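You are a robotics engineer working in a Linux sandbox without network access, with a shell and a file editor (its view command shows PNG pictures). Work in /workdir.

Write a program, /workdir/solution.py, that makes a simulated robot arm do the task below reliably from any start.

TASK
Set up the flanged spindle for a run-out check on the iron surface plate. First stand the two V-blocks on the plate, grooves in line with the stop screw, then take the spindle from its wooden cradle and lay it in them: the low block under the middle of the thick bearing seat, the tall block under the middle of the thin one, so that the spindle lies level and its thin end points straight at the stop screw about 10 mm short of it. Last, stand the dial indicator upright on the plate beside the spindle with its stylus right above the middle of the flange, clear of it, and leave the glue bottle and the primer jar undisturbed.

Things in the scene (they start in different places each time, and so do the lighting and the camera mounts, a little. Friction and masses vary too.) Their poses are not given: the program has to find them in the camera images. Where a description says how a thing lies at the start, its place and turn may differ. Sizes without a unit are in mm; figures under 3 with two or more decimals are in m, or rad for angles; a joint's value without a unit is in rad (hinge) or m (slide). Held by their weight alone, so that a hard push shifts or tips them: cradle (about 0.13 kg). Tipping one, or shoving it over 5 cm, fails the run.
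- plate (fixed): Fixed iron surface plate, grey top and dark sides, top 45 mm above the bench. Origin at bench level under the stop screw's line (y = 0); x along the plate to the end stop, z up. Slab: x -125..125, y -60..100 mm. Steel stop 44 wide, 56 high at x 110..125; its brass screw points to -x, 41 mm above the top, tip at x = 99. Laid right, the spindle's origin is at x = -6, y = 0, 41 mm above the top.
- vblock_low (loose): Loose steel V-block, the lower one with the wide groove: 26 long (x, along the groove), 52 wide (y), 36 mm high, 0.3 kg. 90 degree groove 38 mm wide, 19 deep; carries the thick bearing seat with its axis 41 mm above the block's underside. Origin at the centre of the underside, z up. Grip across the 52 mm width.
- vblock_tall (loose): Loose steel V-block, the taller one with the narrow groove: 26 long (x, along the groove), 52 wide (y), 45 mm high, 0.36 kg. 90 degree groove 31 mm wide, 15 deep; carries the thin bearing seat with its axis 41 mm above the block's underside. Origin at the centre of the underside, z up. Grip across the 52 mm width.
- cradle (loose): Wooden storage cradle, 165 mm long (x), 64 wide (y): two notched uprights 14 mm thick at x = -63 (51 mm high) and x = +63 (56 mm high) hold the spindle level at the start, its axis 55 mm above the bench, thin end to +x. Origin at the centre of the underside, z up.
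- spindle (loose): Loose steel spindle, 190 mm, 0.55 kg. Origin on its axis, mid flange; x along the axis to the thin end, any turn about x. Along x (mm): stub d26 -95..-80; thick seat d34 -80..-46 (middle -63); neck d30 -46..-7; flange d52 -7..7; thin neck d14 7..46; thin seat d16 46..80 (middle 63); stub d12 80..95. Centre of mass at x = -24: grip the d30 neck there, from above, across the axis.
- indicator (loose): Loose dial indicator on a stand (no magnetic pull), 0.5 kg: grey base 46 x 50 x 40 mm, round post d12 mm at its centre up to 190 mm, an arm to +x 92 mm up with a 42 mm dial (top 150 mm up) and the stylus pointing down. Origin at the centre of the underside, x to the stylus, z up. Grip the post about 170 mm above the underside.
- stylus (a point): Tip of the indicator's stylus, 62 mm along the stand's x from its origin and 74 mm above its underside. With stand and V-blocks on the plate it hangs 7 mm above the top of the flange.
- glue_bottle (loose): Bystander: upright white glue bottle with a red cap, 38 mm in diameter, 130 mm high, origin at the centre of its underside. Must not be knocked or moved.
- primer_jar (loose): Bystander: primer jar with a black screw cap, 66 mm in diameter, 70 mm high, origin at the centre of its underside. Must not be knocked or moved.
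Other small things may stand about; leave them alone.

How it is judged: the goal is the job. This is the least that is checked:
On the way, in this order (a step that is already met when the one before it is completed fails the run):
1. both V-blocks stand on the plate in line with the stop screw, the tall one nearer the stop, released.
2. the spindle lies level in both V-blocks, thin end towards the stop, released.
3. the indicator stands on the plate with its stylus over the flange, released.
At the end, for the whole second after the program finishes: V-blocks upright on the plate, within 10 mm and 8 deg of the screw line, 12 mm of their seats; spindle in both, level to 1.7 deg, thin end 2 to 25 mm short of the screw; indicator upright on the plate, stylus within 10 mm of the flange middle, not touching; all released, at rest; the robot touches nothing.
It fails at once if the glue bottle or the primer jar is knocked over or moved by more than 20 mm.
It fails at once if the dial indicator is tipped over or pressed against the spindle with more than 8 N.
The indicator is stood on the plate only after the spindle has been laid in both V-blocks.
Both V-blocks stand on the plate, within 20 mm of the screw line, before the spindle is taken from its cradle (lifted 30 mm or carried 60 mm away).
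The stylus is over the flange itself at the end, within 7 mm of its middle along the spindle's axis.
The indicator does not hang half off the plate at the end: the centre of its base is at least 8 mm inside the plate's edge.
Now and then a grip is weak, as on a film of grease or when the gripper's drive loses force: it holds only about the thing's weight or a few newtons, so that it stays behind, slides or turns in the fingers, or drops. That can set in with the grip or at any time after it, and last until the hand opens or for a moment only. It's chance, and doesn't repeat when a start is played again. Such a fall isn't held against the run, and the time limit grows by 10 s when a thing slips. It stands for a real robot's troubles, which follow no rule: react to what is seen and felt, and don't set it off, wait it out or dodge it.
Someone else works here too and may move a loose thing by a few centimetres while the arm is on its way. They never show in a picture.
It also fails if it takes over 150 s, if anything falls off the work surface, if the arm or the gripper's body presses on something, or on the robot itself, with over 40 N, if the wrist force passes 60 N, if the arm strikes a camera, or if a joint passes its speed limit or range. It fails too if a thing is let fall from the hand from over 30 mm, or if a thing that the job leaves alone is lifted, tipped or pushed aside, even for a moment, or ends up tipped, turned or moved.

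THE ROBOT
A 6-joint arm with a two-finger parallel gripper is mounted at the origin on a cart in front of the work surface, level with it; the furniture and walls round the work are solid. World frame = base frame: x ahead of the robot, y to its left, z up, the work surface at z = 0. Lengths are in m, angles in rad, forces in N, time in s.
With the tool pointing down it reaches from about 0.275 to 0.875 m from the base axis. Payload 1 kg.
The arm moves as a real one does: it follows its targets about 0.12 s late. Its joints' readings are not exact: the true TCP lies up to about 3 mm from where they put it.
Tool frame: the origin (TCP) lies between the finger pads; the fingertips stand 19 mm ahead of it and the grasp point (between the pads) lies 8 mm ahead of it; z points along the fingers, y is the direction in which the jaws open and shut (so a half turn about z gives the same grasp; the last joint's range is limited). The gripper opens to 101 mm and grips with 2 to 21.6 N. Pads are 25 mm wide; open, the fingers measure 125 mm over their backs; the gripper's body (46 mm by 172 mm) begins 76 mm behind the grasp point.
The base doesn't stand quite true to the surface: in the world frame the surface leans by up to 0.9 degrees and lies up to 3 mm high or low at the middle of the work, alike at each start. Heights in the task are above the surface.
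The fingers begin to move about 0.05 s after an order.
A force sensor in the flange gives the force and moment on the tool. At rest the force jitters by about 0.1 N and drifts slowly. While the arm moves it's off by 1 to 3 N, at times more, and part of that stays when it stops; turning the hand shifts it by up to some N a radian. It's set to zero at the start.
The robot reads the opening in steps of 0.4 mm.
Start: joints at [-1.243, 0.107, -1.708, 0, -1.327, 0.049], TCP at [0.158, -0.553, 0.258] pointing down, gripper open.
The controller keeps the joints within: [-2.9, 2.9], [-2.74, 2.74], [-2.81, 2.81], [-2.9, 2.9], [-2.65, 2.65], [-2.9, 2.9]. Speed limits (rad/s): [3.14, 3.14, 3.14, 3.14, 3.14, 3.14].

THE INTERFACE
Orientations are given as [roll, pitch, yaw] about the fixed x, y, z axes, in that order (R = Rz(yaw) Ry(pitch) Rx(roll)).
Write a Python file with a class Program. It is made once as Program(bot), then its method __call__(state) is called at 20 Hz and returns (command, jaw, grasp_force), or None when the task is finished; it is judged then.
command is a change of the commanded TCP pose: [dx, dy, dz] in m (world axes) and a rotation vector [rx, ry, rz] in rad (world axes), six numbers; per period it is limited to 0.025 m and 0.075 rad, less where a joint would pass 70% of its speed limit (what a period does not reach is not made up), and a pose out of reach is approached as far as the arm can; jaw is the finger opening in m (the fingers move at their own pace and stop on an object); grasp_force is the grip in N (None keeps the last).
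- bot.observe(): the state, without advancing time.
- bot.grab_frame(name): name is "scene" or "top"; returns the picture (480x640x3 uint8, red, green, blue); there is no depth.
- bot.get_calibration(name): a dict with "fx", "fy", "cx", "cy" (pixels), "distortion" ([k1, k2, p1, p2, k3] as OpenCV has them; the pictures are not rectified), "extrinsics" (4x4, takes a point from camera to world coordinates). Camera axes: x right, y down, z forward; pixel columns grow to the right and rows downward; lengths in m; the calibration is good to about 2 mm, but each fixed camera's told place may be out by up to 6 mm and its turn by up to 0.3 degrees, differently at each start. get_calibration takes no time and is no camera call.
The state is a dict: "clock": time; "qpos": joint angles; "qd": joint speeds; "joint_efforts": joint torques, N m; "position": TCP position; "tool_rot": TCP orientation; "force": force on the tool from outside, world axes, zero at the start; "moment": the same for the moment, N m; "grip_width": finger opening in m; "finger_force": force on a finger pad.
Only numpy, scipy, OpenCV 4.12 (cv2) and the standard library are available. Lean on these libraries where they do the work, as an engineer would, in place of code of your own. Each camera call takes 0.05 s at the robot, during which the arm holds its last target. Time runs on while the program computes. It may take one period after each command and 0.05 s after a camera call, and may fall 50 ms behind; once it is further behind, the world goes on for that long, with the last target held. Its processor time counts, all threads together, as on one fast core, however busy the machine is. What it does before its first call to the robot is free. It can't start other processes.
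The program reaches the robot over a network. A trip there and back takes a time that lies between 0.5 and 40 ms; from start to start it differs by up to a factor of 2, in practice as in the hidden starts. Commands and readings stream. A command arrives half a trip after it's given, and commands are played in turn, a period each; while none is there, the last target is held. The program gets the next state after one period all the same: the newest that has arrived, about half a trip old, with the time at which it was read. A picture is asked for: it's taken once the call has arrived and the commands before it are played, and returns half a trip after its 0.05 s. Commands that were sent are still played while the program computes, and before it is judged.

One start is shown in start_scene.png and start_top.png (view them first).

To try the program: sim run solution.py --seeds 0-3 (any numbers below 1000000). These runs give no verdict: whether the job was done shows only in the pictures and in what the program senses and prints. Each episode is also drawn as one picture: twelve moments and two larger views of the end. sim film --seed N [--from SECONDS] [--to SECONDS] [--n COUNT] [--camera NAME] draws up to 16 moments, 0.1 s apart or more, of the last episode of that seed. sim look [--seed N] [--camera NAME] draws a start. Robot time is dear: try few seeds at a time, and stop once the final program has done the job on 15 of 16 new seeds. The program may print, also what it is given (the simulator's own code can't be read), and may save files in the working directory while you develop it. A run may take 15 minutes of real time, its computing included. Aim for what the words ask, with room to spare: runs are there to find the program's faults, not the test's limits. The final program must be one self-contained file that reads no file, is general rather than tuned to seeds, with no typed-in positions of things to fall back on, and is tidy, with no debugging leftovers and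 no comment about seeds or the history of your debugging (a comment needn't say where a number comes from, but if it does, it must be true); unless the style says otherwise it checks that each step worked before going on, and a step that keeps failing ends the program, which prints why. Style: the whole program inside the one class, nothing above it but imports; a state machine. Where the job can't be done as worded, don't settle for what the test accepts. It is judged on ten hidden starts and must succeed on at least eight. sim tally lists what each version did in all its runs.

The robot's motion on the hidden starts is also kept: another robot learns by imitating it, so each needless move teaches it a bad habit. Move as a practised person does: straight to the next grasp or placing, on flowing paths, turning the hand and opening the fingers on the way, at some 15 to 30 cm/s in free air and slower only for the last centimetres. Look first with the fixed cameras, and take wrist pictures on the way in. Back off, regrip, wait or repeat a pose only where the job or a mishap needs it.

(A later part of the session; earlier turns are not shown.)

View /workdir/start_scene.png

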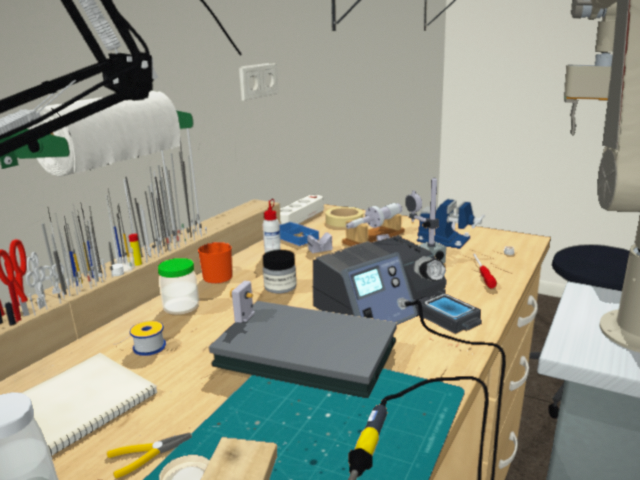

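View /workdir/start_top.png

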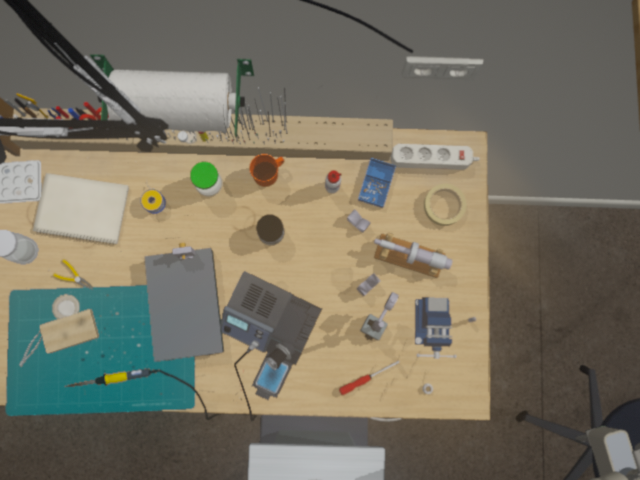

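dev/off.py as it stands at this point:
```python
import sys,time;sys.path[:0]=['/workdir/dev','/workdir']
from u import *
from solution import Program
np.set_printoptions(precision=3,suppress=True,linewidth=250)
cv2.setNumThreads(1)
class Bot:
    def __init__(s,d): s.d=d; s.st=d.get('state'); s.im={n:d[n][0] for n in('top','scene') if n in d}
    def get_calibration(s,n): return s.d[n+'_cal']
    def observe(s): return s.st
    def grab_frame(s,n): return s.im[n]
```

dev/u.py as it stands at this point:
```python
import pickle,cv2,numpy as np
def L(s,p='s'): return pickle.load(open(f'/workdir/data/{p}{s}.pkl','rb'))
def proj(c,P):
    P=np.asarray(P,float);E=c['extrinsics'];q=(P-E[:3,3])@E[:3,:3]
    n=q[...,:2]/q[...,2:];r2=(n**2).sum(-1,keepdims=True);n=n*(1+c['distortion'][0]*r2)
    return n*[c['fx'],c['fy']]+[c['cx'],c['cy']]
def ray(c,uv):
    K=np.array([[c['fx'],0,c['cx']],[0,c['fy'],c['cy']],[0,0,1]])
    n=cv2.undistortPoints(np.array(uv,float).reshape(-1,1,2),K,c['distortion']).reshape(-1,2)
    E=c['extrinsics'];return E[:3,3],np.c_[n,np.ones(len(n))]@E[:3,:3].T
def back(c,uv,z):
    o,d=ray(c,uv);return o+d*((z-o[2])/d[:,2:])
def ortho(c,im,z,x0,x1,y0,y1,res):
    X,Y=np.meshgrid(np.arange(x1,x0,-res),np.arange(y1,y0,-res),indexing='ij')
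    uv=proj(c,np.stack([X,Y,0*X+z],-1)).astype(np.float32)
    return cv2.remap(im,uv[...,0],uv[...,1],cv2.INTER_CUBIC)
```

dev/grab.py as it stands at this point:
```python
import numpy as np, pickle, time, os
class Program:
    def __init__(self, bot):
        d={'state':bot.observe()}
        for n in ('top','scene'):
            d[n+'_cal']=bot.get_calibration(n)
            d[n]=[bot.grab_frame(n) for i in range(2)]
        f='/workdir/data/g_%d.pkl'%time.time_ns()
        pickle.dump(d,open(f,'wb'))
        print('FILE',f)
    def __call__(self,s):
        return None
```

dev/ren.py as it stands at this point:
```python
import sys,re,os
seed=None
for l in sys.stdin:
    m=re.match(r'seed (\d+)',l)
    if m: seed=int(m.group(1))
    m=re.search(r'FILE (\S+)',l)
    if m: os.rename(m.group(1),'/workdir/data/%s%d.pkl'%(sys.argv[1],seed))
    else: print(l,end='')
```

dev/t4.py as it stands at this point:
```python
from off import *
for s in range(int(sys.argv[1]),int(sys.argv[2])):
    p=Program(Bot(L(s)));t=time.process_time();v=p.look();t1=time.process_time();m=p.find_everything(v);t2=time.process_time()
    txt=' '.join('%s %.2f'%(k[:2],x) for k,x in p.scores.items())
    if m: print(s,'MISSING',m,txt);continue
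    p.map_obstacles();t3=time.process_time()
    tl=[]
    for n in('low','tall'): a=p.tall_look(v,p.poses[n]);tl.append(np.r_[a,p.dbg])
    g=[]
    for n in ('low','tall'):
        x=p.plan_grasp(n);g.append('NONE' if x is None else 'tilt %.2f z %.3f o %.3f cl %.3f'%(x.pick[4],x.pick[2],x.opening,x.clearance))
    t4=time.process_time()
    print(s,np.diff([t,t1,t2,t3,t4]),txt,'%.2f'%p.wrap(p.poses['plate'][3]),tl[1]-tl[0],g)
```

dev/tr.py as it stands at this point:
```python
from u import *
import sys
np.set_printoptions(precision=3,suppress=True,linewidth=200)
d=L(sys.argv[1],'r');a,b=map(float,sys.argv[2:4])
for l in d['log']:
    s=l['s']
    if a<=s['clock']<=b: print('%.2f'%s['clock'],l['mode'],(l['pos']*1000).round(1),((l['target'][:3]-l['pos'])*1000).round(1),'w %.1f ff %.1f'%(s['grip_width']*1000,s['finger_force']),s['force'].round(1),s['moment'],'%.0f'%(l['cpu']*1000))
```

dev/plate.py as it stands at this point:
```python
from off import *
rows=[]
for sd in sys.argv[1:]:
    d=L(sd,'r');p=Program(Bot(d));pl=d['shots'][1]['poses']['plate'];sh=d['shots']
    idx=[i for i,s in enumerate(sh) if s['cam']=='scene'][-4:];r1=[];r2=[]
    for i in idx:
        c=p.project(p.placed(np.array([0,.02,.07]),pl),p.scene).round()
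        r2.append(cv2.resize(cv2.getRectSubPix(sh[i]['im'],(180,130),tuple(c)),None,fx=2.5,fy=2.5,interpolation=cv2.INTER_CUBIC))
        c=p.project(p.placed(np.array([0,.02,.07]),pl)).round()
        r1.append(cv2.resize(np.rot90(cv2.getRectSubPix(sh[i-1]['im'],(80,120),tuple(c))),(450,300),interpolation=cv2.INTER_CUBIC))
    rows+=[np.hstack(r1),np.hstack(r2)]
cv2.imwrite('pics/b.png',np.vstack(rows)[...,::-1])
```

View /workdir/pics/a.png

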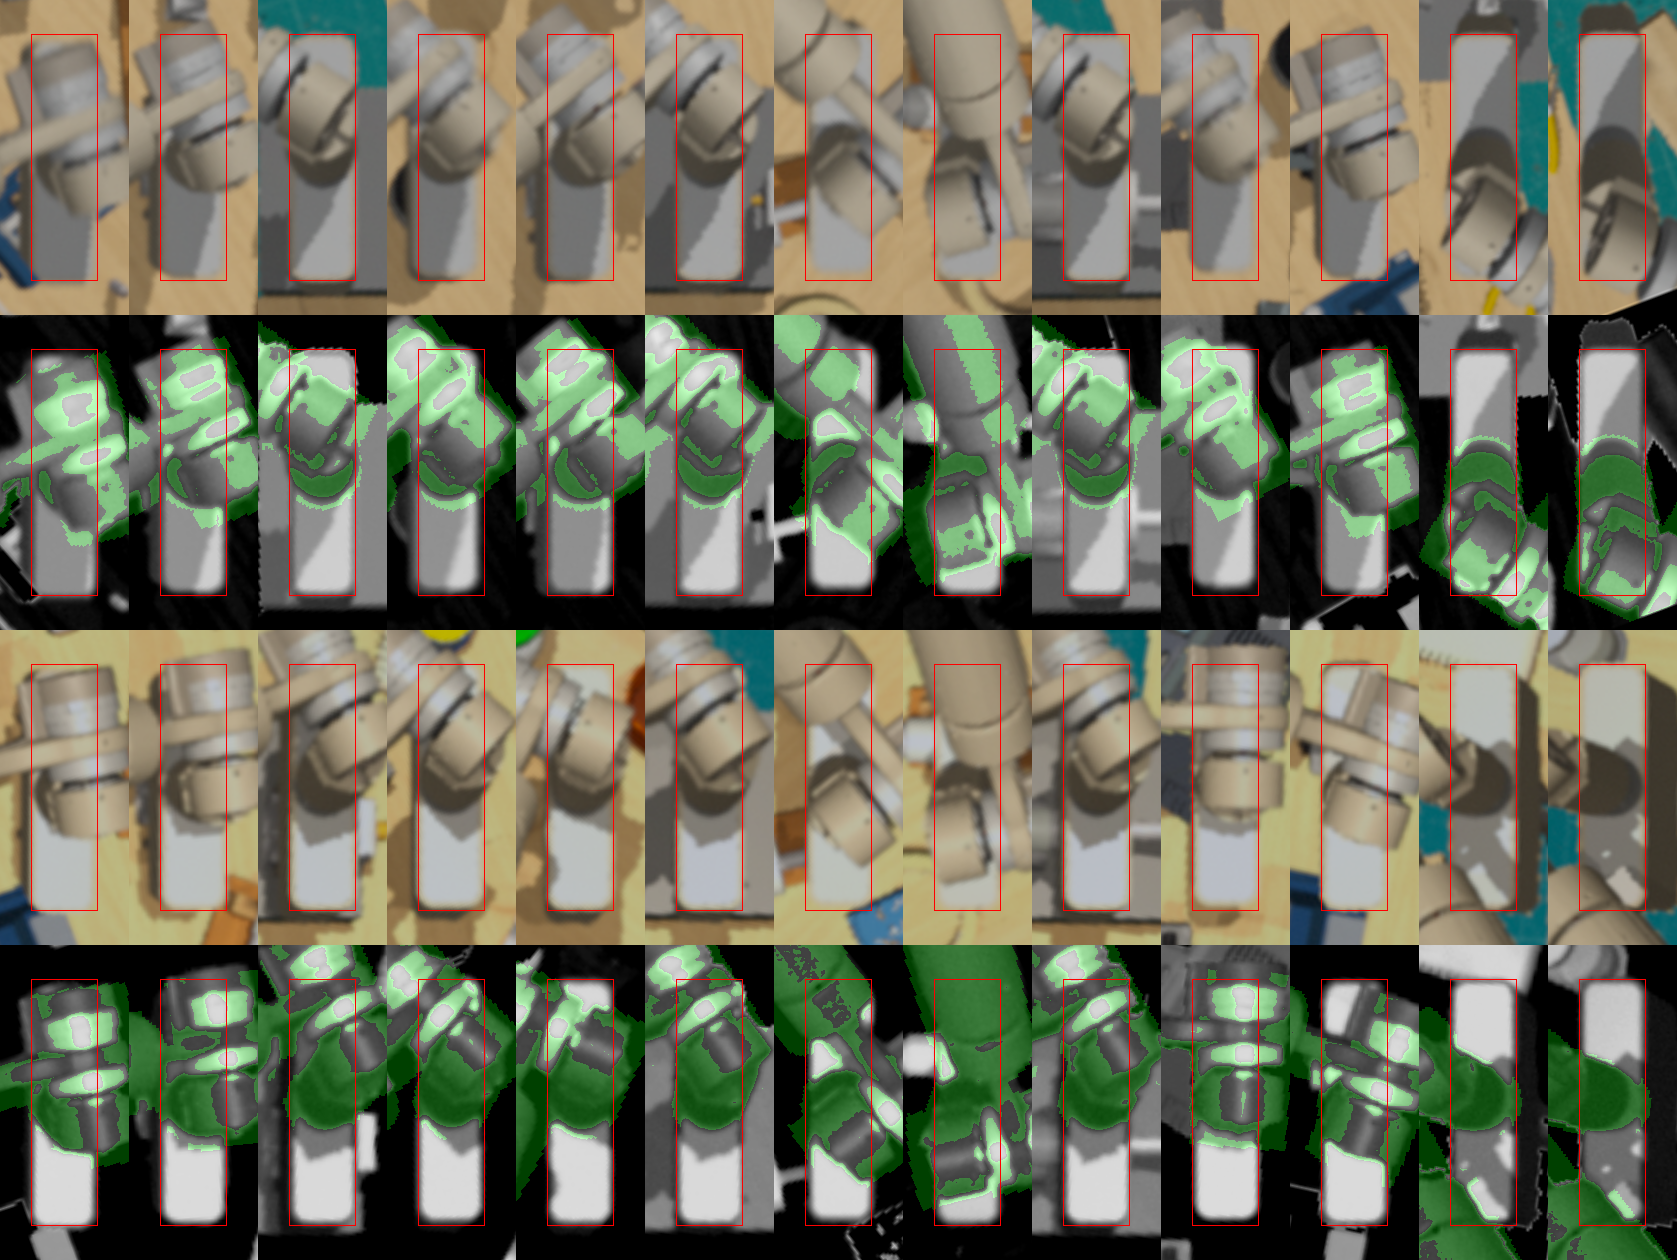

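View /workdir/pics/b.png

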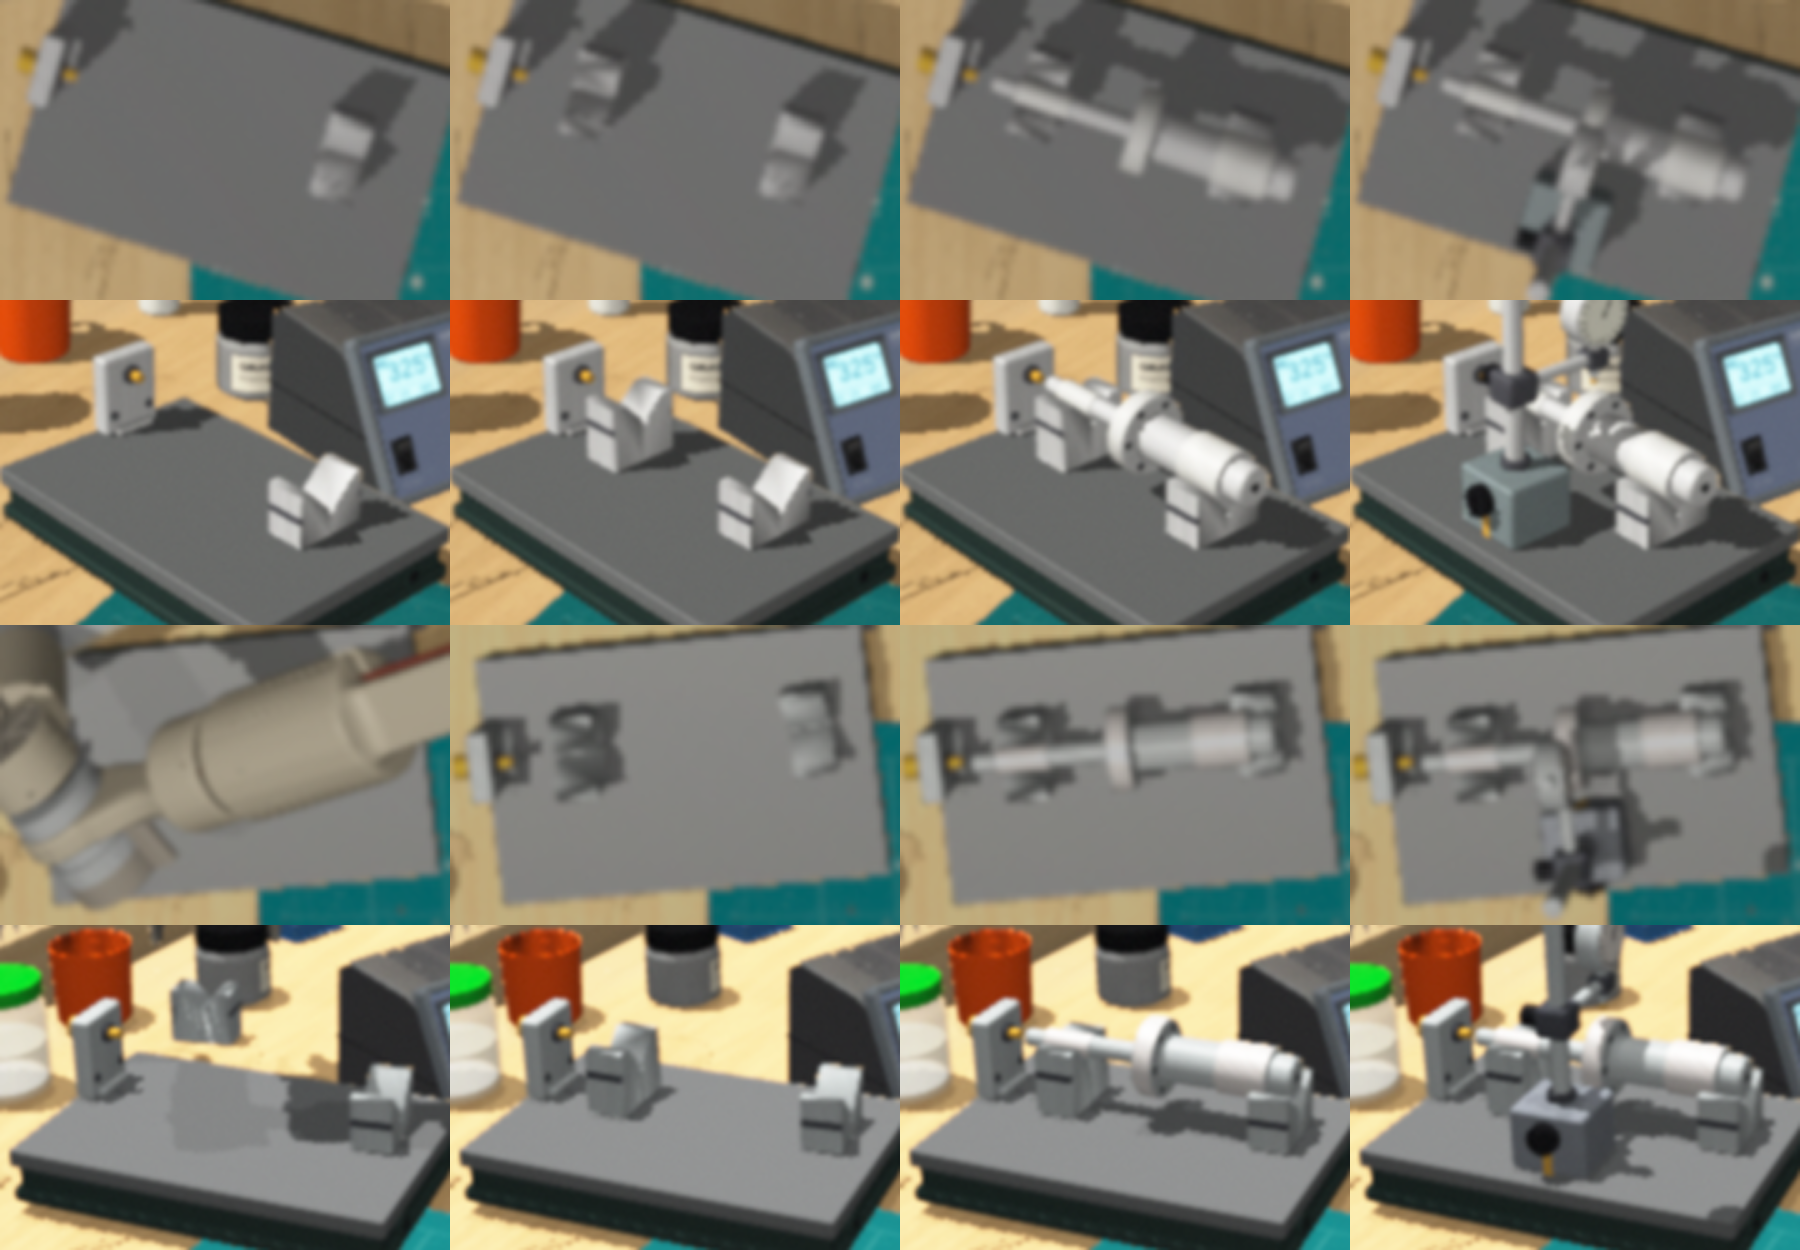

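```bash
cd /workdir; cat > dev/l1.py <<'E'
from off import *
feats={
 'base':lambda v:v.steel*v.light,
 'sqrt':lambda v:v.steel*np.sqrt(v.light),
 'steel2':lambda v:v.steel**2,
 'steel2sq':lambda v:v.steel**2*np.sqrt(v.light),
 'steel3sq':lambda v:v.steel**3*np.sqrt(v.light),
 'steel2l':lambda v:v.steel**2*v.light,
}
D=[]
for sd in range(12):
    d=L(sd,'r');b=Bot(d);p=Program(b);vs=[]
    for s in d['shots'][1:]:
        if s['cam']!='top' or s['mode'] in('peek',):continue
        it=iter([s['before'],s['state']]);b.observe=lambda:next(it);b.im={'top':s['im']}
        v=p.look();v.mode=s['mode'];v.vel=(s['state']['position']-s['before']['position'])/(s['state']['clock']-s['before']['clock']);v.hid=p.arm_mask(v.hand,False);vs.append(v)
    D.append((p,vs))
pr=np.array([.004]*3+[.003]*3)
for nm,f in feats.items():
  for hy,hx in ((75.5,13),(74.5,12.5)):
    R=[];V=[];SC=[];M=[]
    for p,vs in D:
        J=[];r=[]
        lid0=np.array([(x+8*np.cos(a),y+8*np.sin(a),-155) for x in(-hx,hx) for y in(-hy,hy) for a in np.arange(16)*np.pi/8])/1000
        for v in vs:
            hand=np.r_[v.hand[:3],0];lid=[v.rotation.apply(lid0)];F=f(v).astype(np.float32)
            sc,q=p.search(F,lid,hand,.02,[0],v.hid);q=p.refine(F,lid,q,v.hid,False);c=lid[0].mean(0)+hand[:3]
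            if sc<0:continue
            J.append(np.array([p.unproject(p.project(c,p.nudged(p.top,e)),c[2])[:2]-c[:2] for e in 1e-4*np.eye(6)]).T/1e-4);r.append((q-hand)[:2]);V.append(v.vel[:2]);SC.append(sc);M.append(v.mode)
        J=np.vstack(J);r=np.concatenate(r);x=np.linalg.solve(J.T@J/.0015**2+np.diag(pr**-2),J.T@r/.0015**2);R.append((r-J@x).reshape(-1,2))
    R=np.vstack(R);V=np.array(V);dt=(R*V).sum()/(V*V).sum();e=np.linalg.norm(R,axis=1)*1e3;M=np.array(M)
    print(nm,hy,'rms %.2f p90 %.2f max %.1f dt %.4f'%(np.sqrt((e**2).mean()),np.percentile(e,90),e.max(),dt),np.percentile(SC,[2,10,50]),{str(m):(R[M==m].mean(0)*1e3).round(1).tolist()+[np.sqrt((e[M==m]**2).mean()).round(1).item()] for m in sorted(set(M))})
E
python3 dev/l1.py
```

```text
base 75.5 rms 2.79 p90 3.28 max 22.1 dt -0.0052 [0.188 0.231 0.329] {'approach': [-0.2, 0.5, 2.1], 'close': [0.0, -0.2, 1.2], 'release': [0.3, 0.0, 3.8], 'withdraw': [-0.4, -1.7, 5.3]}
base 74.5 rms 2.97 p90 3.40 max 22.1 dt -0.0047 [0.18  0.227 0.326] {'approach': [-0.3, 0.4, 2.3], 'close': [0.0, -0.1, 1.8], 'release': [0.2, 0.1, 3.8], 'withdraw': [0.1, -1.7, 5.3]}
sqrt 75.5 rms 3.78 p90 4.12 max 25.1 dt -0.0058 [0.167 0.209 0.32 ] {'approach': [-0.3, 0.7, 2.4], 'close': [-0.1, 0.1, 1.3], 'release': [0.5, -0.5, 5.9], 'withdraw': [-0.8, -1.1, 4.8]}
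sqrt 74.5 rms 4.01 p90 4.63 max 25.7 dt -0.0056 [0.157 0.206 0.317] {'approach': [-0.3, 0.6, 2.6], 'close': [-0.1, 0.2, 2.0], 'release': [0.4, -0.6, 6.1], 'withdraw': [-0.3, -0.9, 4.3]}
steel2 75.5 rms 4.40 p90 5.06 max 24.7 dt -0.0067 [0.151 0.178 0.338] {'approach': [-0.5, 0.8, 2.5], 'close': [-0.3, 0.1, 1.4], 'release': [1.0, -1.1, 7.4], 'withdraw': [-1.0, 0.9, 2.0]}
steel2 74.5 rms 4.63 p90 4.64 max 27.1 dt -0.0064 [0.153 0.185 0.34 ] {'approach': [-0.6, 0.8, 2.5], 'close': [-0.3, 0.1, 1.5], 'release': [1.0, -1.0, 7.8], 'withdraw': [-0.8, 0.7, 2.3]}
steel2sq 75.5 rms 2.58 p90 2.62 max 24.8 dt -0.0054 [0.186 0.232 0.343] {'approach': [-0.2, 0.5, 2.2], 'close': [-0.0, -0.2, 1.0], 'release': [0.3, -0.3, 4.0], 'withdraw': [-0.4, 0.1, 1.3]}
steel2sq 74.5 rms 1.39 p90 2.32 max 4.4 dt -0.0046 [0.187 0.24  0.344] {'approach': [-0.2, 0.4, 2.0], 'close': [0.1, -0.2, 1.1], 'release': [0.0, -0.1, 0.8], 'withdraw': [0.4, -0.2, 1.7]}
steel3sq 75.5 rms 1.52 p90 2.39 max 4.2 dt -0.0053 [0.194 0.247 0.349] {'approach': [-0.1, 0.5, 2.1], 'close': [0.0, -0.3, 1.1], 'release': [0.1, -0.1, 1.0], 'withdraw': [-0.2, -0.1, 1.4]}
steel3sq 74.5 rms 1.32 p90 2.04 max 4.2 dt -0.0049 [0.203 0.262 0.357] {'approach': [-0.2, 0.4, 2.0], 'close': [0.1, -0.2, 0.9], 'release': [0.0, -0.1, 0.7], 'withdraw': [0.3, -0.2, 1.3]}
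steel2l 75.5 rms 1.35 p90 2.27 max 4.3 dt -0.0051 [0.196 0.262 0.35 ] {'approach': [-0.2, 0.5, 2.0], 'close': [0.1, -0.3, 0.9], 'release': [0.1, -0.1, 0.8], 'withdraw': [-0.0, -0.2, 1.4]}
steel2l 74.5 rms 1.32 p90 2.05 max 4.3 dt -0.0046 [0.194 0.269 0.349] {'approach': [-0.2, 0.4, 1.9], 'close': [0.1, -0.2, 0.9], 'release': [0.0, -0.1, 0.7], 'withdraw': [0.4, -0.2, 1.5]}
```

```bash
cd /workdir; python3 - <<'E'
import sys;sys.path.insert(0,'dev')
from u import *
A={'descend':[],'carry':[]};Z=[]
for sd in range(12):
    lg=L(sd,'r')['log'];F=np.array([l['s']['force'][2] for l in lg])
    for i,l in enumerate(lg):
        if i>16 and l['mode']=='descend':A['descend'].append(F[i]-np.median(F[i-15:i+1]))
        if l['mode']=='release' and lg[i-1]['mode']=='carry':
            z=l['pos'][2];Z.append((l['part'],round(z*1000,1)))
            for j in range(i-25,i):
                if .002<lg[j]['pos'][2]-z<.045:A['carry'].append(F[j]-np.median(F[j-15:j+1]))
for k,v in A.items():print(k,len(v),np.percentile(v,[50,99,100]).round(2))
for n in('low','tall','spindle','indicator'):print(n,[float(z) for a,z in Z if a==n])
E
sim run dev/grab.py --seeds 24-59 | python3 dev/ren.py s | tail -1; python3 dev/t4.py 24 60 | cut -d']' -f2-
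```

```text
descend 818 [0.03 3.12 5.29]
carry 595 [-0.02  0.82  1.22]
low [70.5, 70.8, 64.3, 70.5, 70.3, 70.3, 70.5, 74.3, 70.7, 70.4, 70.2, 72.9]
tall [73.4, 73.6, 73.6, 73.4, 73.6, 70.2, 73.5, 73.3, 73.5, 73.8, 73.4, 73.5]
spindle [83.5, 83.5, 94.7, 83.1, 83.1, 83.3, 83.4, 83.1, 83.2, 83.3, 83.3]
indicator [213.8, 214.0, 214.0, 214.0, 213.9, 213.9, 214.0, 214.0, 214.0, 213.9]
36 run
 pl 0.82 sp 0.82 in 0.69 ja 0.82 bo 0.85 lo 0.77 ta 0.56 -0.01 [ 0.842  0.061 -0.357] ['tilt -0.25 z 0.025 o 0.082 cl 0.016', 'tilt 0.00 z 0.028 o 0.082 cl 0.026']
 pl 0.75 sp 0.73 in 0.68 ja 0.81 bo 0.82 lo 0.72 ta 0.64 -0.09 [ 0.478  0.03  -0.236] ['tilt 0.00 z 0.025 o 0.082 cl 0.050', 'tilt -0.45 z 0.034 o 0.082 cl 0.012']
 pl 0.79 sp 0.82 in 0.78 ja 0.86 bo 0.83 lo 0.79 ta 0.74 0.09 [ 0.743  0.055 -0.306] ['tilt 0.00 z 0.025 o 0.082 cl 0.018', 'tilt 0.25 z 0.028 o 0.082 cl 0.012']
 pl 0.82 sp 0.84 in 0.80 ja 0.82 bo 0.83 lo 0.81 ta 0.77 -0.11 [ 0.808  0.061 -0.32 ] ['tilt 0.00 z 0.025 o 0.082 cl 0.022', 'tilt 0.00 z 0.028 o 0.082 cl 0.016']
 pl 0.82 sp 0.81 in 0.80 ja 0.82 bo 0.85 lo 0.84 ta 0.78 -0.26 [ 0.817  0.055 -0.377] ['tilt 0.00 z 0.019 o 0.056 cl 0.022', 'tilt 0.00 z 0.028 o 0.082 cl 0.013']
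 pl 0.83 sp 0.85 in 0.78 ja 0.88 bo 0.82 lo 0.83 ta 0.77 -0.14 [ 0.766  0.054 -0.335] ['tilt 0.00 z 0.025 o 0.082 cl 0.026', 'tilt 0.25 z 0.028 o 0.070 cl 0.013']
 pl 0.80 sp 0.84 in 0.78 ja 0.79 bo 0.83 lo 0.82 ta 0.76 0.03 [ 0.72   0.053 -0.297] ['tilt 0.00 z 0.025 o 0.082 cl 0.024', 'tilt 0.00 z 0.028 o 0.082 cl 0.038']
 pl 0.80 sp 0.78 in 0.76 ja 0.78 bo 0.83 lo 0.74 ta 0.68 -0.03 [ 1.09   0.079 -0.456] ['tilt 0.00 z 0.025 o 0.082 cl 0.035', 'tilt -0.62 z 0.034 o 0.082 cl 0.009']
 pl 0.84 sp 0.84 in 0.76 ja 0.90 bo 0.83 lo 0.77 ta 0.74 -0.11 [ 1.18   0.092 -0.447] ['tilt 0.00 z 0.025 o 0.082 cl 0.029', 'tilt 0.00 z 0.028 o 0.082 cl 0.029']
 pl 0.83 sp 0.84 in 0.81 ja 0.82 bo 0.82 lo 0.82 ta 0.77 -0.15 [ 0.878  0.064 -0.363] ['tilt 0.62 z 0.025 o 0.082 cl 0.009', 'tilt 0.00 z 0.028 o 0.082 cl 0.021']
 pl 0.70 sp 0.72 in 0.60 ja 0.69 bo 0.74 lo 0.59 ta 0.48 0.06 [ 0.666  0.046 -0.296] ['tilt 0.00 z 0.025 o 0.082 cl 0.026', 'tilt 0.00 z 0.028 o 0.082 cl 0.042']
 pl 0.76 sp 0.75 in 0.63 ja 0.67 bo 0.74 lo 0.64 ta 0.50 0.22 [ 0.187  0.019 -0.038] ['NONE', 'tilt 0.00 z 0.025 o 0.056 cl 0.016']
 pl 0.74 sp 0.77 in 0.68 ja 0.81 bo 0.78 lo 0.70 ta 0.62 -0.07 [ 0.711  0.053 -0.286] ['tilt 0.00 z 0.019 o 0.056 cl 0.029', 'tilt 0.00 z 0.028 o 0.082 cl 0.026']
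 pl 0.80 sp 0.84 in 0.77 ja 0.86 bo 0.83 lo 0.79 ta 0.75 0.09 [ 0.956  0.069 -0.4  ] ['tilt 0.00 z 0.025 o 0.070 cl 0.017', 'tilt 0.00 z 0.028 o 0.082 cl 0.034']
 pl 0.80 sp 0.81 in 0.74 ja 0.84 bo 0.81 lo 0.72 ta 0.60 0.05 [ 0.746  0.054 -0.314] ['tilt 0.00 z 0.025 o 0.082 cl 0.034', 'tilt 0.00 z 0.028 o 0.082 cl 0.014']
 pl 0.83 sp 0.84 in 0.77 ja 0.87 bo 0.82 lo 0.81 ta 0.77 -0.12 [ 0.895  0.066 -0.365] ['tilt 0.00 z 0.025 o 0.082 cl 0.008', 'tilt 0.00 z 0.028 o 0.082 cl 0.055']
 pl 0.83 sp 0.83 in 0.72 ja 0.83 bo 0.81 lo 0.75 ta 0.67 -0.25 [ 0.781  0.053 -0.354] ['tilt 0.00 z 0.025 o 0.082 cl 0.025', 'tilt 0.00 z 0.028 o 0.082 cl 0.030']
 pl 0.80 sp 0.75 in 0.73 ja 0.67 bo 0.53 lo 0.74 ta 0.48 0.16 [ 0.454  0.027 -0.24 ] ['tilt 0.00 z 0.025 o 0.082 cl 0.021', 'tilt 0.00 z 0.028 o 0.082 cl 0.035']
 pl 0.81 sp 0.80 in 0.71 ja 0.75 bo 0.76 lo 0.68 ta 0.58 0.09 [ 0.677  0.045 -0.317] ['tilt -0.25 z 0.025 o 0.070 cl 0.014', 'tilt -0.25 z 0.028 o 0.070 cl 0.013']
 pl 0.65 sp 0.75 in 0.70 ja 0.90 bo 0.83 lo 0.67 ta 0.63 0.17 [ 0.927  0.068 -0.383] ['tilt 0.00 z 0.025 o 0.082 cl 0.041', 'tilt 0.00 z 0.028 o 0.082 cl 0.014']
 pl 0.78 sp 0.83 in 0.79 ja 0.80 bo 0.84 lo 0.80 ta 0.79 0.23 [ 0.517  0.034 -0.248] ['tilt 0.00 z 0.025 o 0.070 cl 0.006', 'tilt 0.00 z 0.028 o 0.082 cl 0.047']
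 pl 0.77 sp 0.84 in 0.79 ja 0.83 bo 0.84 lo 0.82 ta 0.79 0.15 [ 0.749  0.057 -0.294] ['tilt 0.00 z 0.025 o 0.082 cl 0.017', 'tilt 0.00 z 0.028 o 0.070 cl 0.008']
 pl 0.76 sp 0.79 in 0.75 ja 0.74 bo 0.85 lo 0.76 ta 0.72 0.05 [ 1.159  0.09  -0.441] ['tilt 0.00 z 0.025 o 0.082 cl 0.043', 'tilt 0.25 z 0.025 o 0.056 cl 0.024']
 pl 0.83 sp 0.84 in 0.82 ja 0.91 bo 0.85 lo 0.82 ta 0.81 -0.23 [ 0.794  0.057 -0.338] ['tilt 0.00 z 0.025 o 0.082 cl 0.016', 'tilt 0.00 z 0.025 o 0.056 cl 0.022']
 pl 0.81 sp 0.79 in 0.72 ja 0.83 bo 0.85 lo 0.76 ta 0.68 0.08 [ 0.864  0.059 -0.393] ['tilt 0.00 z 0.025 o 0.082 cl 0.023', 'tilt 0.00 z 0.025 o 0.056 cl 0.025']
 pl 0.82 sp 0.79 in 0.67 ja 0.83 bo 0.82 lo 0.74 ta 0.71 0.04 [ 0.709  0.048 -0.323] ['tilt 0.00 z 0.019 o 0.056 cl 0.020', 'tilt 0.00 z 0.028 o 0.070 cl 0.016']
 pl 0.80 sp 0.80 in 0.78 ja 0.73 bo 0.84 lo 0.76 ta 0.73 0.23 [ 0.727  0.052 -0.315] ['tilt 0.00 z 0.025 o 0.082 cl 0.032', 'tilt 0.00 z 0.028 o 0.082 cl 0.020']
 pl 0.74 sp 0.74 in 0.76 ja 0.85 bo 0.84 lo 0.76 ta 0.70 -0.16 [ 1.082  0.079 -0.45 ] ['tilt 0.00 z 0.025 o 0.082 cl 0.030', 'tilt -0.45 z 0.028 o 0.070 cl 0.006']
 pl 0.83 sp 0.86 in 0.79 ja 0.88 bo 0.88 lo 0.83 ta 0.82 -0.29 [ 0.208  0.011 -0.124] ['tilt 0.00 z 0.025 o 0.070 cl 0.011', 'tilt 0.25 z 0.028 o 0.082 cl 0.012']
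 pl 0.81 sp 0.86 in 0.80 ja 0.80 bo 0.85 lo 0.82 ta 0.75 0.22 [ 0.87   0.063 -0.364] ['tilt 0.00 z 0.025 o 0.082 cl 0.052', 'tilt 0.62 z 0.028 o 0.082 cl 0.008']
 pl 0.79 sp 0.80 in 0.63 ja 0.68 bo 0.75 lo 0.68 ta 0.57 0.03 [ 0.631  0.041 -0.303] ['tilt 0.00 z 0.025 o 0.082 cl 0.023', 'tilt 0.25 z 0.028 o 0.082 cl 0.011']
 pl 0.81 sp 0.77 in 0.77 ja 0.74 bo 0.85 lo 0.77 ta 0.74 -0.16 [ 1.086  0.084 -0.413] ['tilt 0.00 z 0.025 o 0.082 cl 0.014', 'tilt 0.00 z 0.025 o 0.056 cl 0.032']
 pl 0.76 sp 0.84 in 0.79 ja 0.82 bo 0.85 lo 0.84 ta 0.79 0.10 [ 0.501  0.032 -0.247] ['tilt 0.00 z 0.031 o 0.082 cl 0.009', 'tilt 0.00 z 0.028 o 0.082 cl 0.069']
 pl 0.83 sp 0.83 in 0.76 ja 0.88 bo 0.81 lo 0.81 ta 0.75 -0.10 [ 0.978  0.074 -0.388] ['tilt 0.00 z 0.025 o 0.082 cl 0.012', 'tilt 0.25 z 0.028 o 0.082 cl 0.018']
 pl 0.80 sp 0.81 in 0.71 ja 0.73 bo 0.80 lo 0.76 ta 0.70 -0.17 [ 0.508  0.032 -0.253] ['tilt 0.00 z 0.025 o 0.082 cl 0.046', 'tilt 0.00 z 0.028 o 0.082 cl 0.012']
 pl 0.81 sp 0.83 in 0.69 ja 0.86 bo 0.83 lo 0.80 ta 0.70 -0.08 [ 0.677  0.046 -0.312] ['tilt 0.00 z 0.025 o 0.070 cl 0.016', 'tilt 0.00 z 0.028 o 0.082 cl 0.024']
```

```bash
cd /workdir; python3 dev/tr.py 4 17.3 21.3 | awk 'NR%2==0'; python3 dev/tr.py 11 4 7.5 | awk 'NR%3==0'; python3 dev/plate.py 4; cat > dev/ov.py <<'E'
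from off import *
ims=[]
for s in sys.argv[1:]:
    p=Program(Bot(L(s)));v=p.look();p.find_everything(v)
    im=cv2.resize(v.picture[130:380,130:530],None,fx=2.2,fy=2.2,interpolation=cv2.INTER_CUBIC)
    for n,q in p.poses.items():
        for pc in p.shapes[n]: cv2.polylines(im,[cv2.convexHull(((p.project(p.placed(pc,q))-[129.5,129.5])*2.2*4).astype(np.int32))],True,(0,0,255) if n=='tall' else (255,0,0),1,shift=2)
    ims.append(im)
cv2.imwrite('pics/a.png',np.vstack([np.hstack(ims[i:i+2]) for i in range(0,len(ims),2)])[...,::-1])
E
python3 dev/ov.py 35 41 52 34
```

View /workdir/pics/a.png

View /workdir/pics/b.png

```text
17.35 carry [ 604.1 -196.7   52. ] [-1.2  0.5  2. ] w 29.4 ff 21.6 [ 5.7  1.1 -0.3] [ 0.022 -0.29   0.066] 12
17.45 carry [ 604.1 -196.7   52. ] [-1.4  1.5 11.6] w 29.4 ff 21.6 [ 6.2  1.1 -0.7] [-0.006 -0.333  0.067] 0
17.55 carry [ 601.3 -195.6   52.2] [ 0.8  4.2 28.4] w 29.4 ff 21.6 [ 7.3  0.5 -6.4] [-0.059 -0.453  0.048] 0
17.65 carry [ 593.7 -192.4   58.5] [ 5.9 15.1 41.3] w 29.4 ff 21.6 [ 4.   0.3 -8.7] [0.001 0.042 0.066] 0
17.75 carry [ 597.1 -188.1   79.5] [-1.2 32.8 31. ] w 29.4 ff 21.6 [ 6.5 -1.3 -6.6] [-0.195 -0.213  0.064] 0
17.85 carry [ 601.  -173.6  104. ] [-9.2 41.6 13. ] w 29.4 ff 21.6 [ 6.  -1.  -3.6] [-0.153 -0.296  0.059] 0
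17.95 carry [ 597.7 -150.2  114.6] [-9.8 41.9  7.5] w 29.4 ff 21.6 [ 6.4  0.7 -4.5] [ 0.003 -0.227  0.057] 0
18.05 carry [ 590.2 -126.1  117.7] [-6.4 41.4  9.5] w 29.4 ff 21.6 [ 4.5 -0.3 -5.7] [-0.007 -0.082  0.052] 0
18.15 carry [ 586.2 -102.3  123.1] [-6.5 41.3  9.2] w 29.4 ff 21.6 [ 5.3  0.1 -5.8] [-0.006 -0.144  0.054] 0
18.25 carry [583.1 -78.8 129.2] [-7.4 41.5  8.1] w 29.4 ff 21.6 [ 5.1 -0.9 -6.8] [-0.023 -0.177  0.06 ] 0
18.35 carry [578.6 -55.  134. ] [-6.9 41.4  8.3] w 29.4 ff 21.6 [ 4.7 -1.3 -6.9] [-0.015 -0.15   0.054] 0
18.45 carry [574.3 -31.4 138.8] [-6.7 41.4  8.4] w 29.4 ff 21.6 [ 3.9 -0.3 -5.6] [-0.016 -0.136  0.05 ] 0
18.55 carry [570.4  -7.8 144.1] [-6.9 41.5  7.8] w 29.4 ff 21.6 [ 3.9 -1.  -5.9] [-0.035 -0.133  0.049] 0
18.65 carry [566.4  15.9 149.1] [-6.9 41.7  6.6] w 29.4 ff 21.6 [ 4.1 -0.5 -5.8] [-0.028 -0.135  0.052] 0
18.75 carry [562.3  39.6 153.6] [-6.9 41.9  5. ] w 29.4 ff 21.6 [ 4.5 -0.8 -5.4] [-0.034 -0.132  0.048] 0
18.85 carry [558.3  63.4 157.4] [-7.  42.1  3.7] w 29.4 ff 21.6 [ 4.7 -1.  -6.9] [-0.032 -0.141  0.047] 0
18.95 carry [554.2  87.3 160.1] [-7.  42.2  3.2] w 29.4 ff 21.6 [ 4.7 -1.4 -5.9] [-0.025 -0.151  0.047] 0
19.05 carry [549.1 111.1 161.7] [-6.  42.5  3.2] w 29.4 ff 21.6 [ 4.3 -0.9 -6.2] [-0.024 -0.119  0.05 ] 0
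19.15 carry [544.4 134.8 163. ] [-5.4 42.8  2.4] w 29.4 ff 21.6 [ 4.7 -1.1 -6.3] [-0.034 -0.128  0.041] 0
19.25 carry [540.8 158.9 165.4] [-5.9 42.8 -1.3] w 29.4 ff 21.6 [ 3.5 -1.2 -5.7] [-0.045 -0.117  0.041] 0
19.35 carry [537.1 183.1 165.9] [-6.3 42.5 -5.2] w 29.4 ff 21.6 [ 3.8 -0.8 -4.6] [-0.043 -0.118  0.034] 0
19.45 carry [532.6 206.9 163.9] [-5.8 42.4 -8.3] w 29.4 ff 21.6 [ 2.3 -0.7 -6.1] [-0.045 -0.088  0.031] 0
19.55 carry [528.6 230.6 160. ] [ -5.9  42.1 -10.1] w 29.4 ff 21.6 [ 3.6 -1.  -5.9] [-0.037 -0.118  0.034] 0
19.65 carry [524.5 254.1 154.6] [ -5.7  42.  -11.4] w 29.4 ff 21.6 [ 3.5 -1.5 -5.8] [-0.043 -0.097  0.032] 0
19.75 carry [520.4 277.5 148.4] [ -4.7  36.9 -14.7] w 29.4 ff 21.6 [ 2.7 -1.5 -6.1] [-0.047 -0.083  0.027] 0
19.85 carry [516.9 300.3 141.2] [ -2.9  23.6 -19.8] w 29.4 ff 21.6 [ 2.4 -1.4 -5.8] [ 0.061 -0.072  0.025] 0
19.95 carry [514.3 317.1 131.4] [ -0.9  10.4 -21.2] w 29.4 ff 21.6 [ 2.9  0.1 -5.8] [ 0.137 -0.07   0.025] 0
20.05 carry [512.4 324.6 118.8] [  0.8   4.1 -17.1] w 29.4 ff 21.6 [ 3.3 -0.9 -5.8] [ 0.036 -0.061  0.024] 0
20.15 carry [512.4 327.5 107.8] [  0.7   1.8 -12.4] w 29.4 ff 21.6 [ 2.9 -0.3 -5.7] [ 0.011 -0.07   0.026] 0
20.25 carry [513.4 328.7 100.4] [-0.4  1.  -9.6] w 29.4 ff 21.6 [ 2.9 -0.9 -5.3] [-0.029 -0.093  0.022] 0
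20.35 carry [513.7 329.3  94.5] [-0.7  0.5 -7. ] w 29.4 ff 21.6 [ 2.6 -0.9 -5.4] [-0.017 -0.092  0.019] 0
20.45 carry [513.5 329.4  90. ] [-0.5  0.4 -4.8] w 29.4 ff 21.6 [ 3.2 -0.7 -5.3] [-0.024 -0.087  0.016] 0
20.55 carry [513.5 329.8  86.8] [-0.6  0.2 -3.8] w 29.4 ff 21.6 [ 2.9 -1.6 -5.4] [-0.042 -0.083  0.021] 0
20.65 carry [513.6 330.1  84.6] [-0.6 -0.  -3.5] w 29.4 ff 21.6 [ 2.8 -1.  -5.5] [-0.033 -0.083  0.02 ] 0
20.75 carry [513.8 330.4  83.3] [-0.8 -0.3 -4.2] w 29.4 ff 21.6 [ 2.2 -1.4 -4.2] [-0.123 -0.025  0.032] 0
20.85 release [514.1 330.4  83.1] [-1.2 -0.3 -0.5] w 29.4 ff 21.6 [ 1.  -2.6  0.2] [-0.28   0.193  0.028] 0
20.95 release [515.7 331.5  82.9] [-2.7 -1.4 -0.2] w 32.0 ff 0.0 [ 1.7 -1.3 -0.1] [-0.066 -0.036  0.008] 21
21.12 approach [515.7 331.8  84.2] [-2.7 -1.8  4.4] w 53.4 ff 0.0 [ 2.8 -0.7  0. ] [-0.008 -0.112  0.019] 0
21.22 approach [513.7 330.5  84.1] [-0.7 -0.7 18.1] w 65.1 ff 0.0 [ 2.9 -1.3 -0.7] [-0.051 -0.082  0.027] 0
4.14 carry [571.3 -92.6  25.2] [-0.7  1.1 19.3] w 51.9 ff 21.6 [ 2.1 -0.6 -3. ] [-0.029 -0.158  0.003] 0
4.29 carry [565.8 -90.7  36. ] [ 3.2  3.6 43.4] w 51.9 ff 21.6 [ 0.8  0.1 -5.6] [-0.011  0.016  0.001] 0
4.44 carry [567.6 -87.4  70.5] [-1.2  7.7 48.5] w 51.9 ff 21.6 [ 1.3  0.2 -3.4] [-0.022 -0.043 -0.003] 0
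4.59 carry [565.8 -80.3 110.6] [-2.4  9.3 47.9] w 51.9 ff 21.6 [ 1.2 -0.  -2.8] [-0.005 -0.018  0.003] 0
4.74 carry [562.7 -71.9 150.1] [-6.1 19.8 42.5] w 51.9 ff 21.6 [ 0.7  0.7 -3.6] [-0.035 -0.014  0.001] 0
4.89 carry [557.9 -56.2 186.5] [-14.1  40.4  15.3] w 51.9 ff 21.6 [ 1.4 -1.7 -1.9] [-0.136 -0.037  0.002] 0
5.04 carry [548.  -22.  203.4] [-17.6  44.   -3.8] w 51.9 ff 21.6 [ 1.3 -1.  -0.8] [-0.007 -0.039  0.001] 0
5.19 carry [532.3  15.8 200.6] [-15.2  43.8  -5.3] w 51.9 ff 21.6 [ 1.4  0.5 -2.7] [0.006 0.028 0.004] 0
5.34 carry [519.3  53.4 196.9] [-15.5  43.9  -6.3] w 51.9 ff 21.6 [ 1.3  0.2 -2. ] [-0.002 -0.015 -0.002] 0
5.49 carry [505.7  91.  192.2] [-15.2  43.9  -6.1] w 51.9 ff 21.6 [ 1.7 -0.1 -3. ] [ 0.    -0.01  -0.002] 0
5.64 carry [492.5 128.5 187.8] [-15.4  44.   -6.3] w 51.9 ff 21.6 [ 1.3  0.4 -3.1] [-0.005 -0.006  0.   ] 0
5.79 carry [479.2 166.1 183.3] [-15.4  44.1  -6.4] w 51.9 ff 21.6 [ 1.2 -0.7 -3.1] [-0.007 -0.009  0.   ] 0
5.94 carry [466.2 203.8 179.5] [-15.7  44.   -7.8] w 51.9 ff 21.6 [ 2.4 -0.4 -2.2] [ 0.01  -0.028 -0.   ] 0
6.09 carry [451.7 240.6 173. ] [-13.9  43.  -13.6] w 51.9 ff 21.6 [ 1.1 -0.6 -2. ] [-0.006  0.008 -0.008] 1
6.24 carry [440.1 277.6 163.5] [-12.3  34.3 -29.9] w 51.9 ff 21.6 [ 1.8 -0.1 -1.8] [ 0.043 -0.001 -0.006] 0
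6.39 carry [429.4 307.5 140.1] [ -7.1  20.1 -29.8] w 51.9 ff 21.6 [ 0.8  0.7 -2.5] [ 0.059  0.034 -0.002] 0
6.54 carry [422.7 325.5 115.4] [ -2.9   9.1 -21.2] w 51.9 ff 21.6 [ 1.2  0.8 -2.5] [0.05  0.018 0.007] 0
6.69 carry [420.3 333.5  97.1] [ -1.4   3.9 -13.6] w 51.9 ff 21.6 [ 1.5  0.3 -2.9] [ 0.018  0.005 -0.004] 0
6.84 carry [419.5 336.9  85.2] [-1.1  1.8 -8.4] w 51.9 ff 21.6 [ 1.5  0.7 -3. ] [-0.    -0.004  0.008] 0
6.99 carry [419.1 338.5  77.9] [-0.9  0.8 -5.1] w 51.9 ff 21.6 [ 1.9  0.2 -2.2] [-0.001 -0.012  0.009] 0
7.14 carry [418.8 339.3  73.2] [-0.8  0.4 -3.6] w 51.9 ff 21.6 [ 1.6  0.1 -1.9] [-0.001 -0.013  0.01 ] 0
7.29 release [419.8 340.6  72.9] [-1.8 -0.7 -0.5] w 51.9 ff 21.6 [ 0.5 -0.9  4. ] [-0.249  0.246 -0.001] 0
7.50 approach [419.  340.6  71.9] [-0.9 -1.   6.4] w 74.3 ff 0.0 [2.  0.6 0. ] [ 0.025 -0.032 -0.007] 1
```

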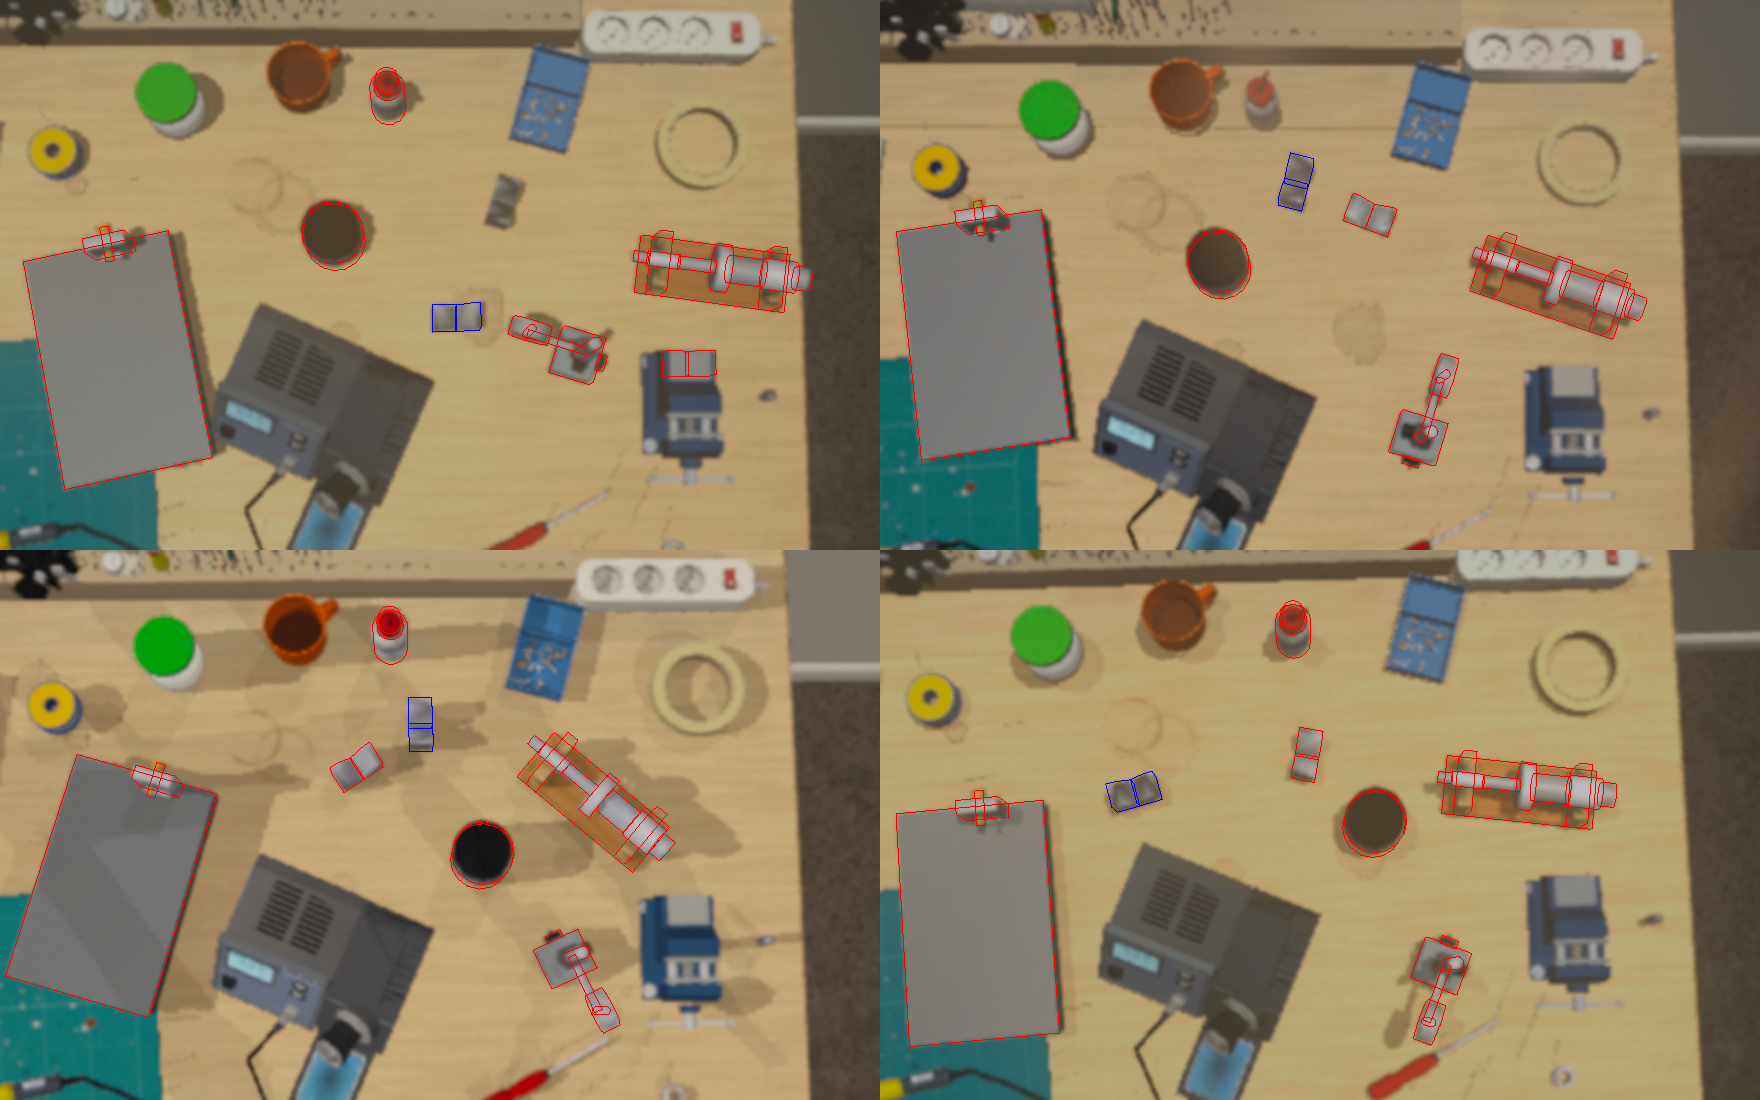

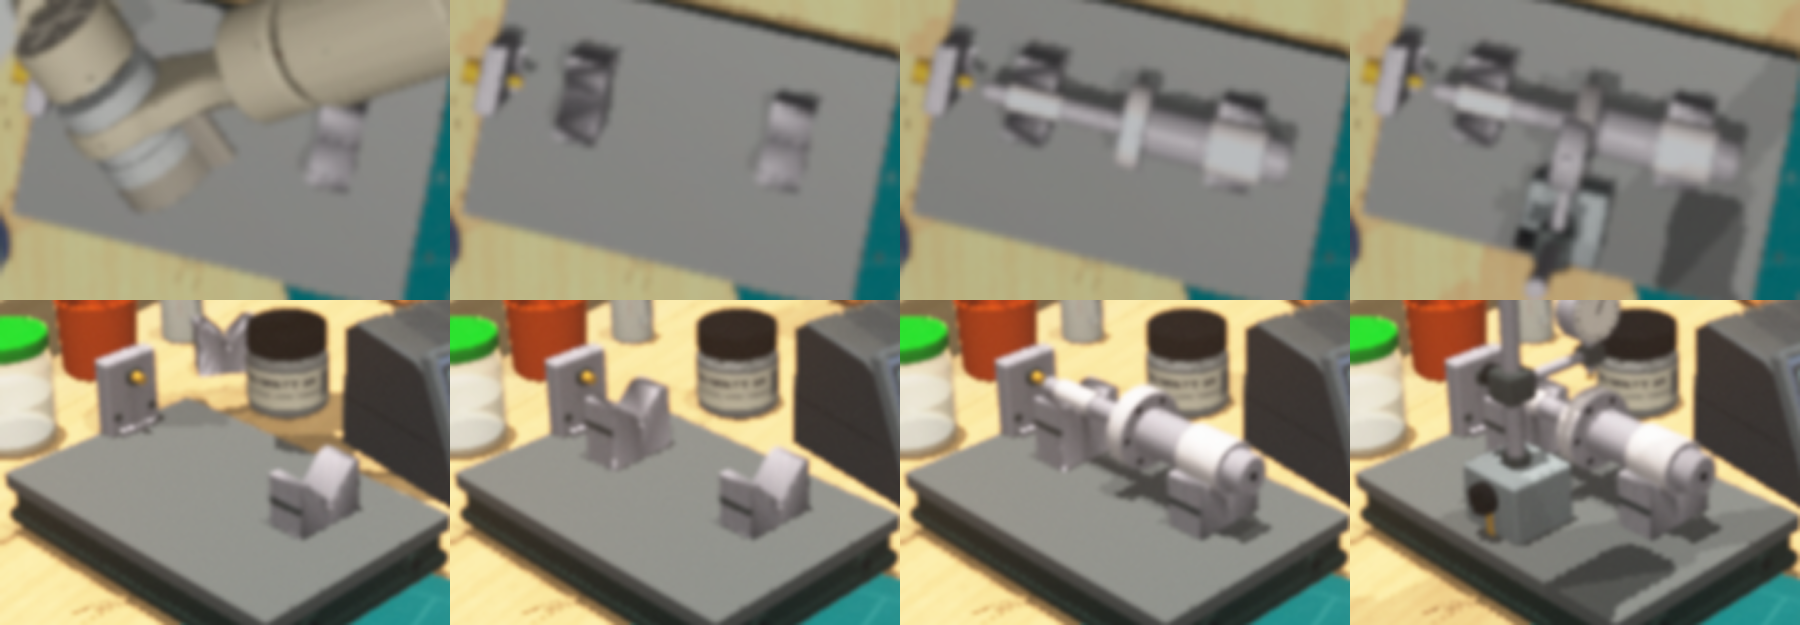

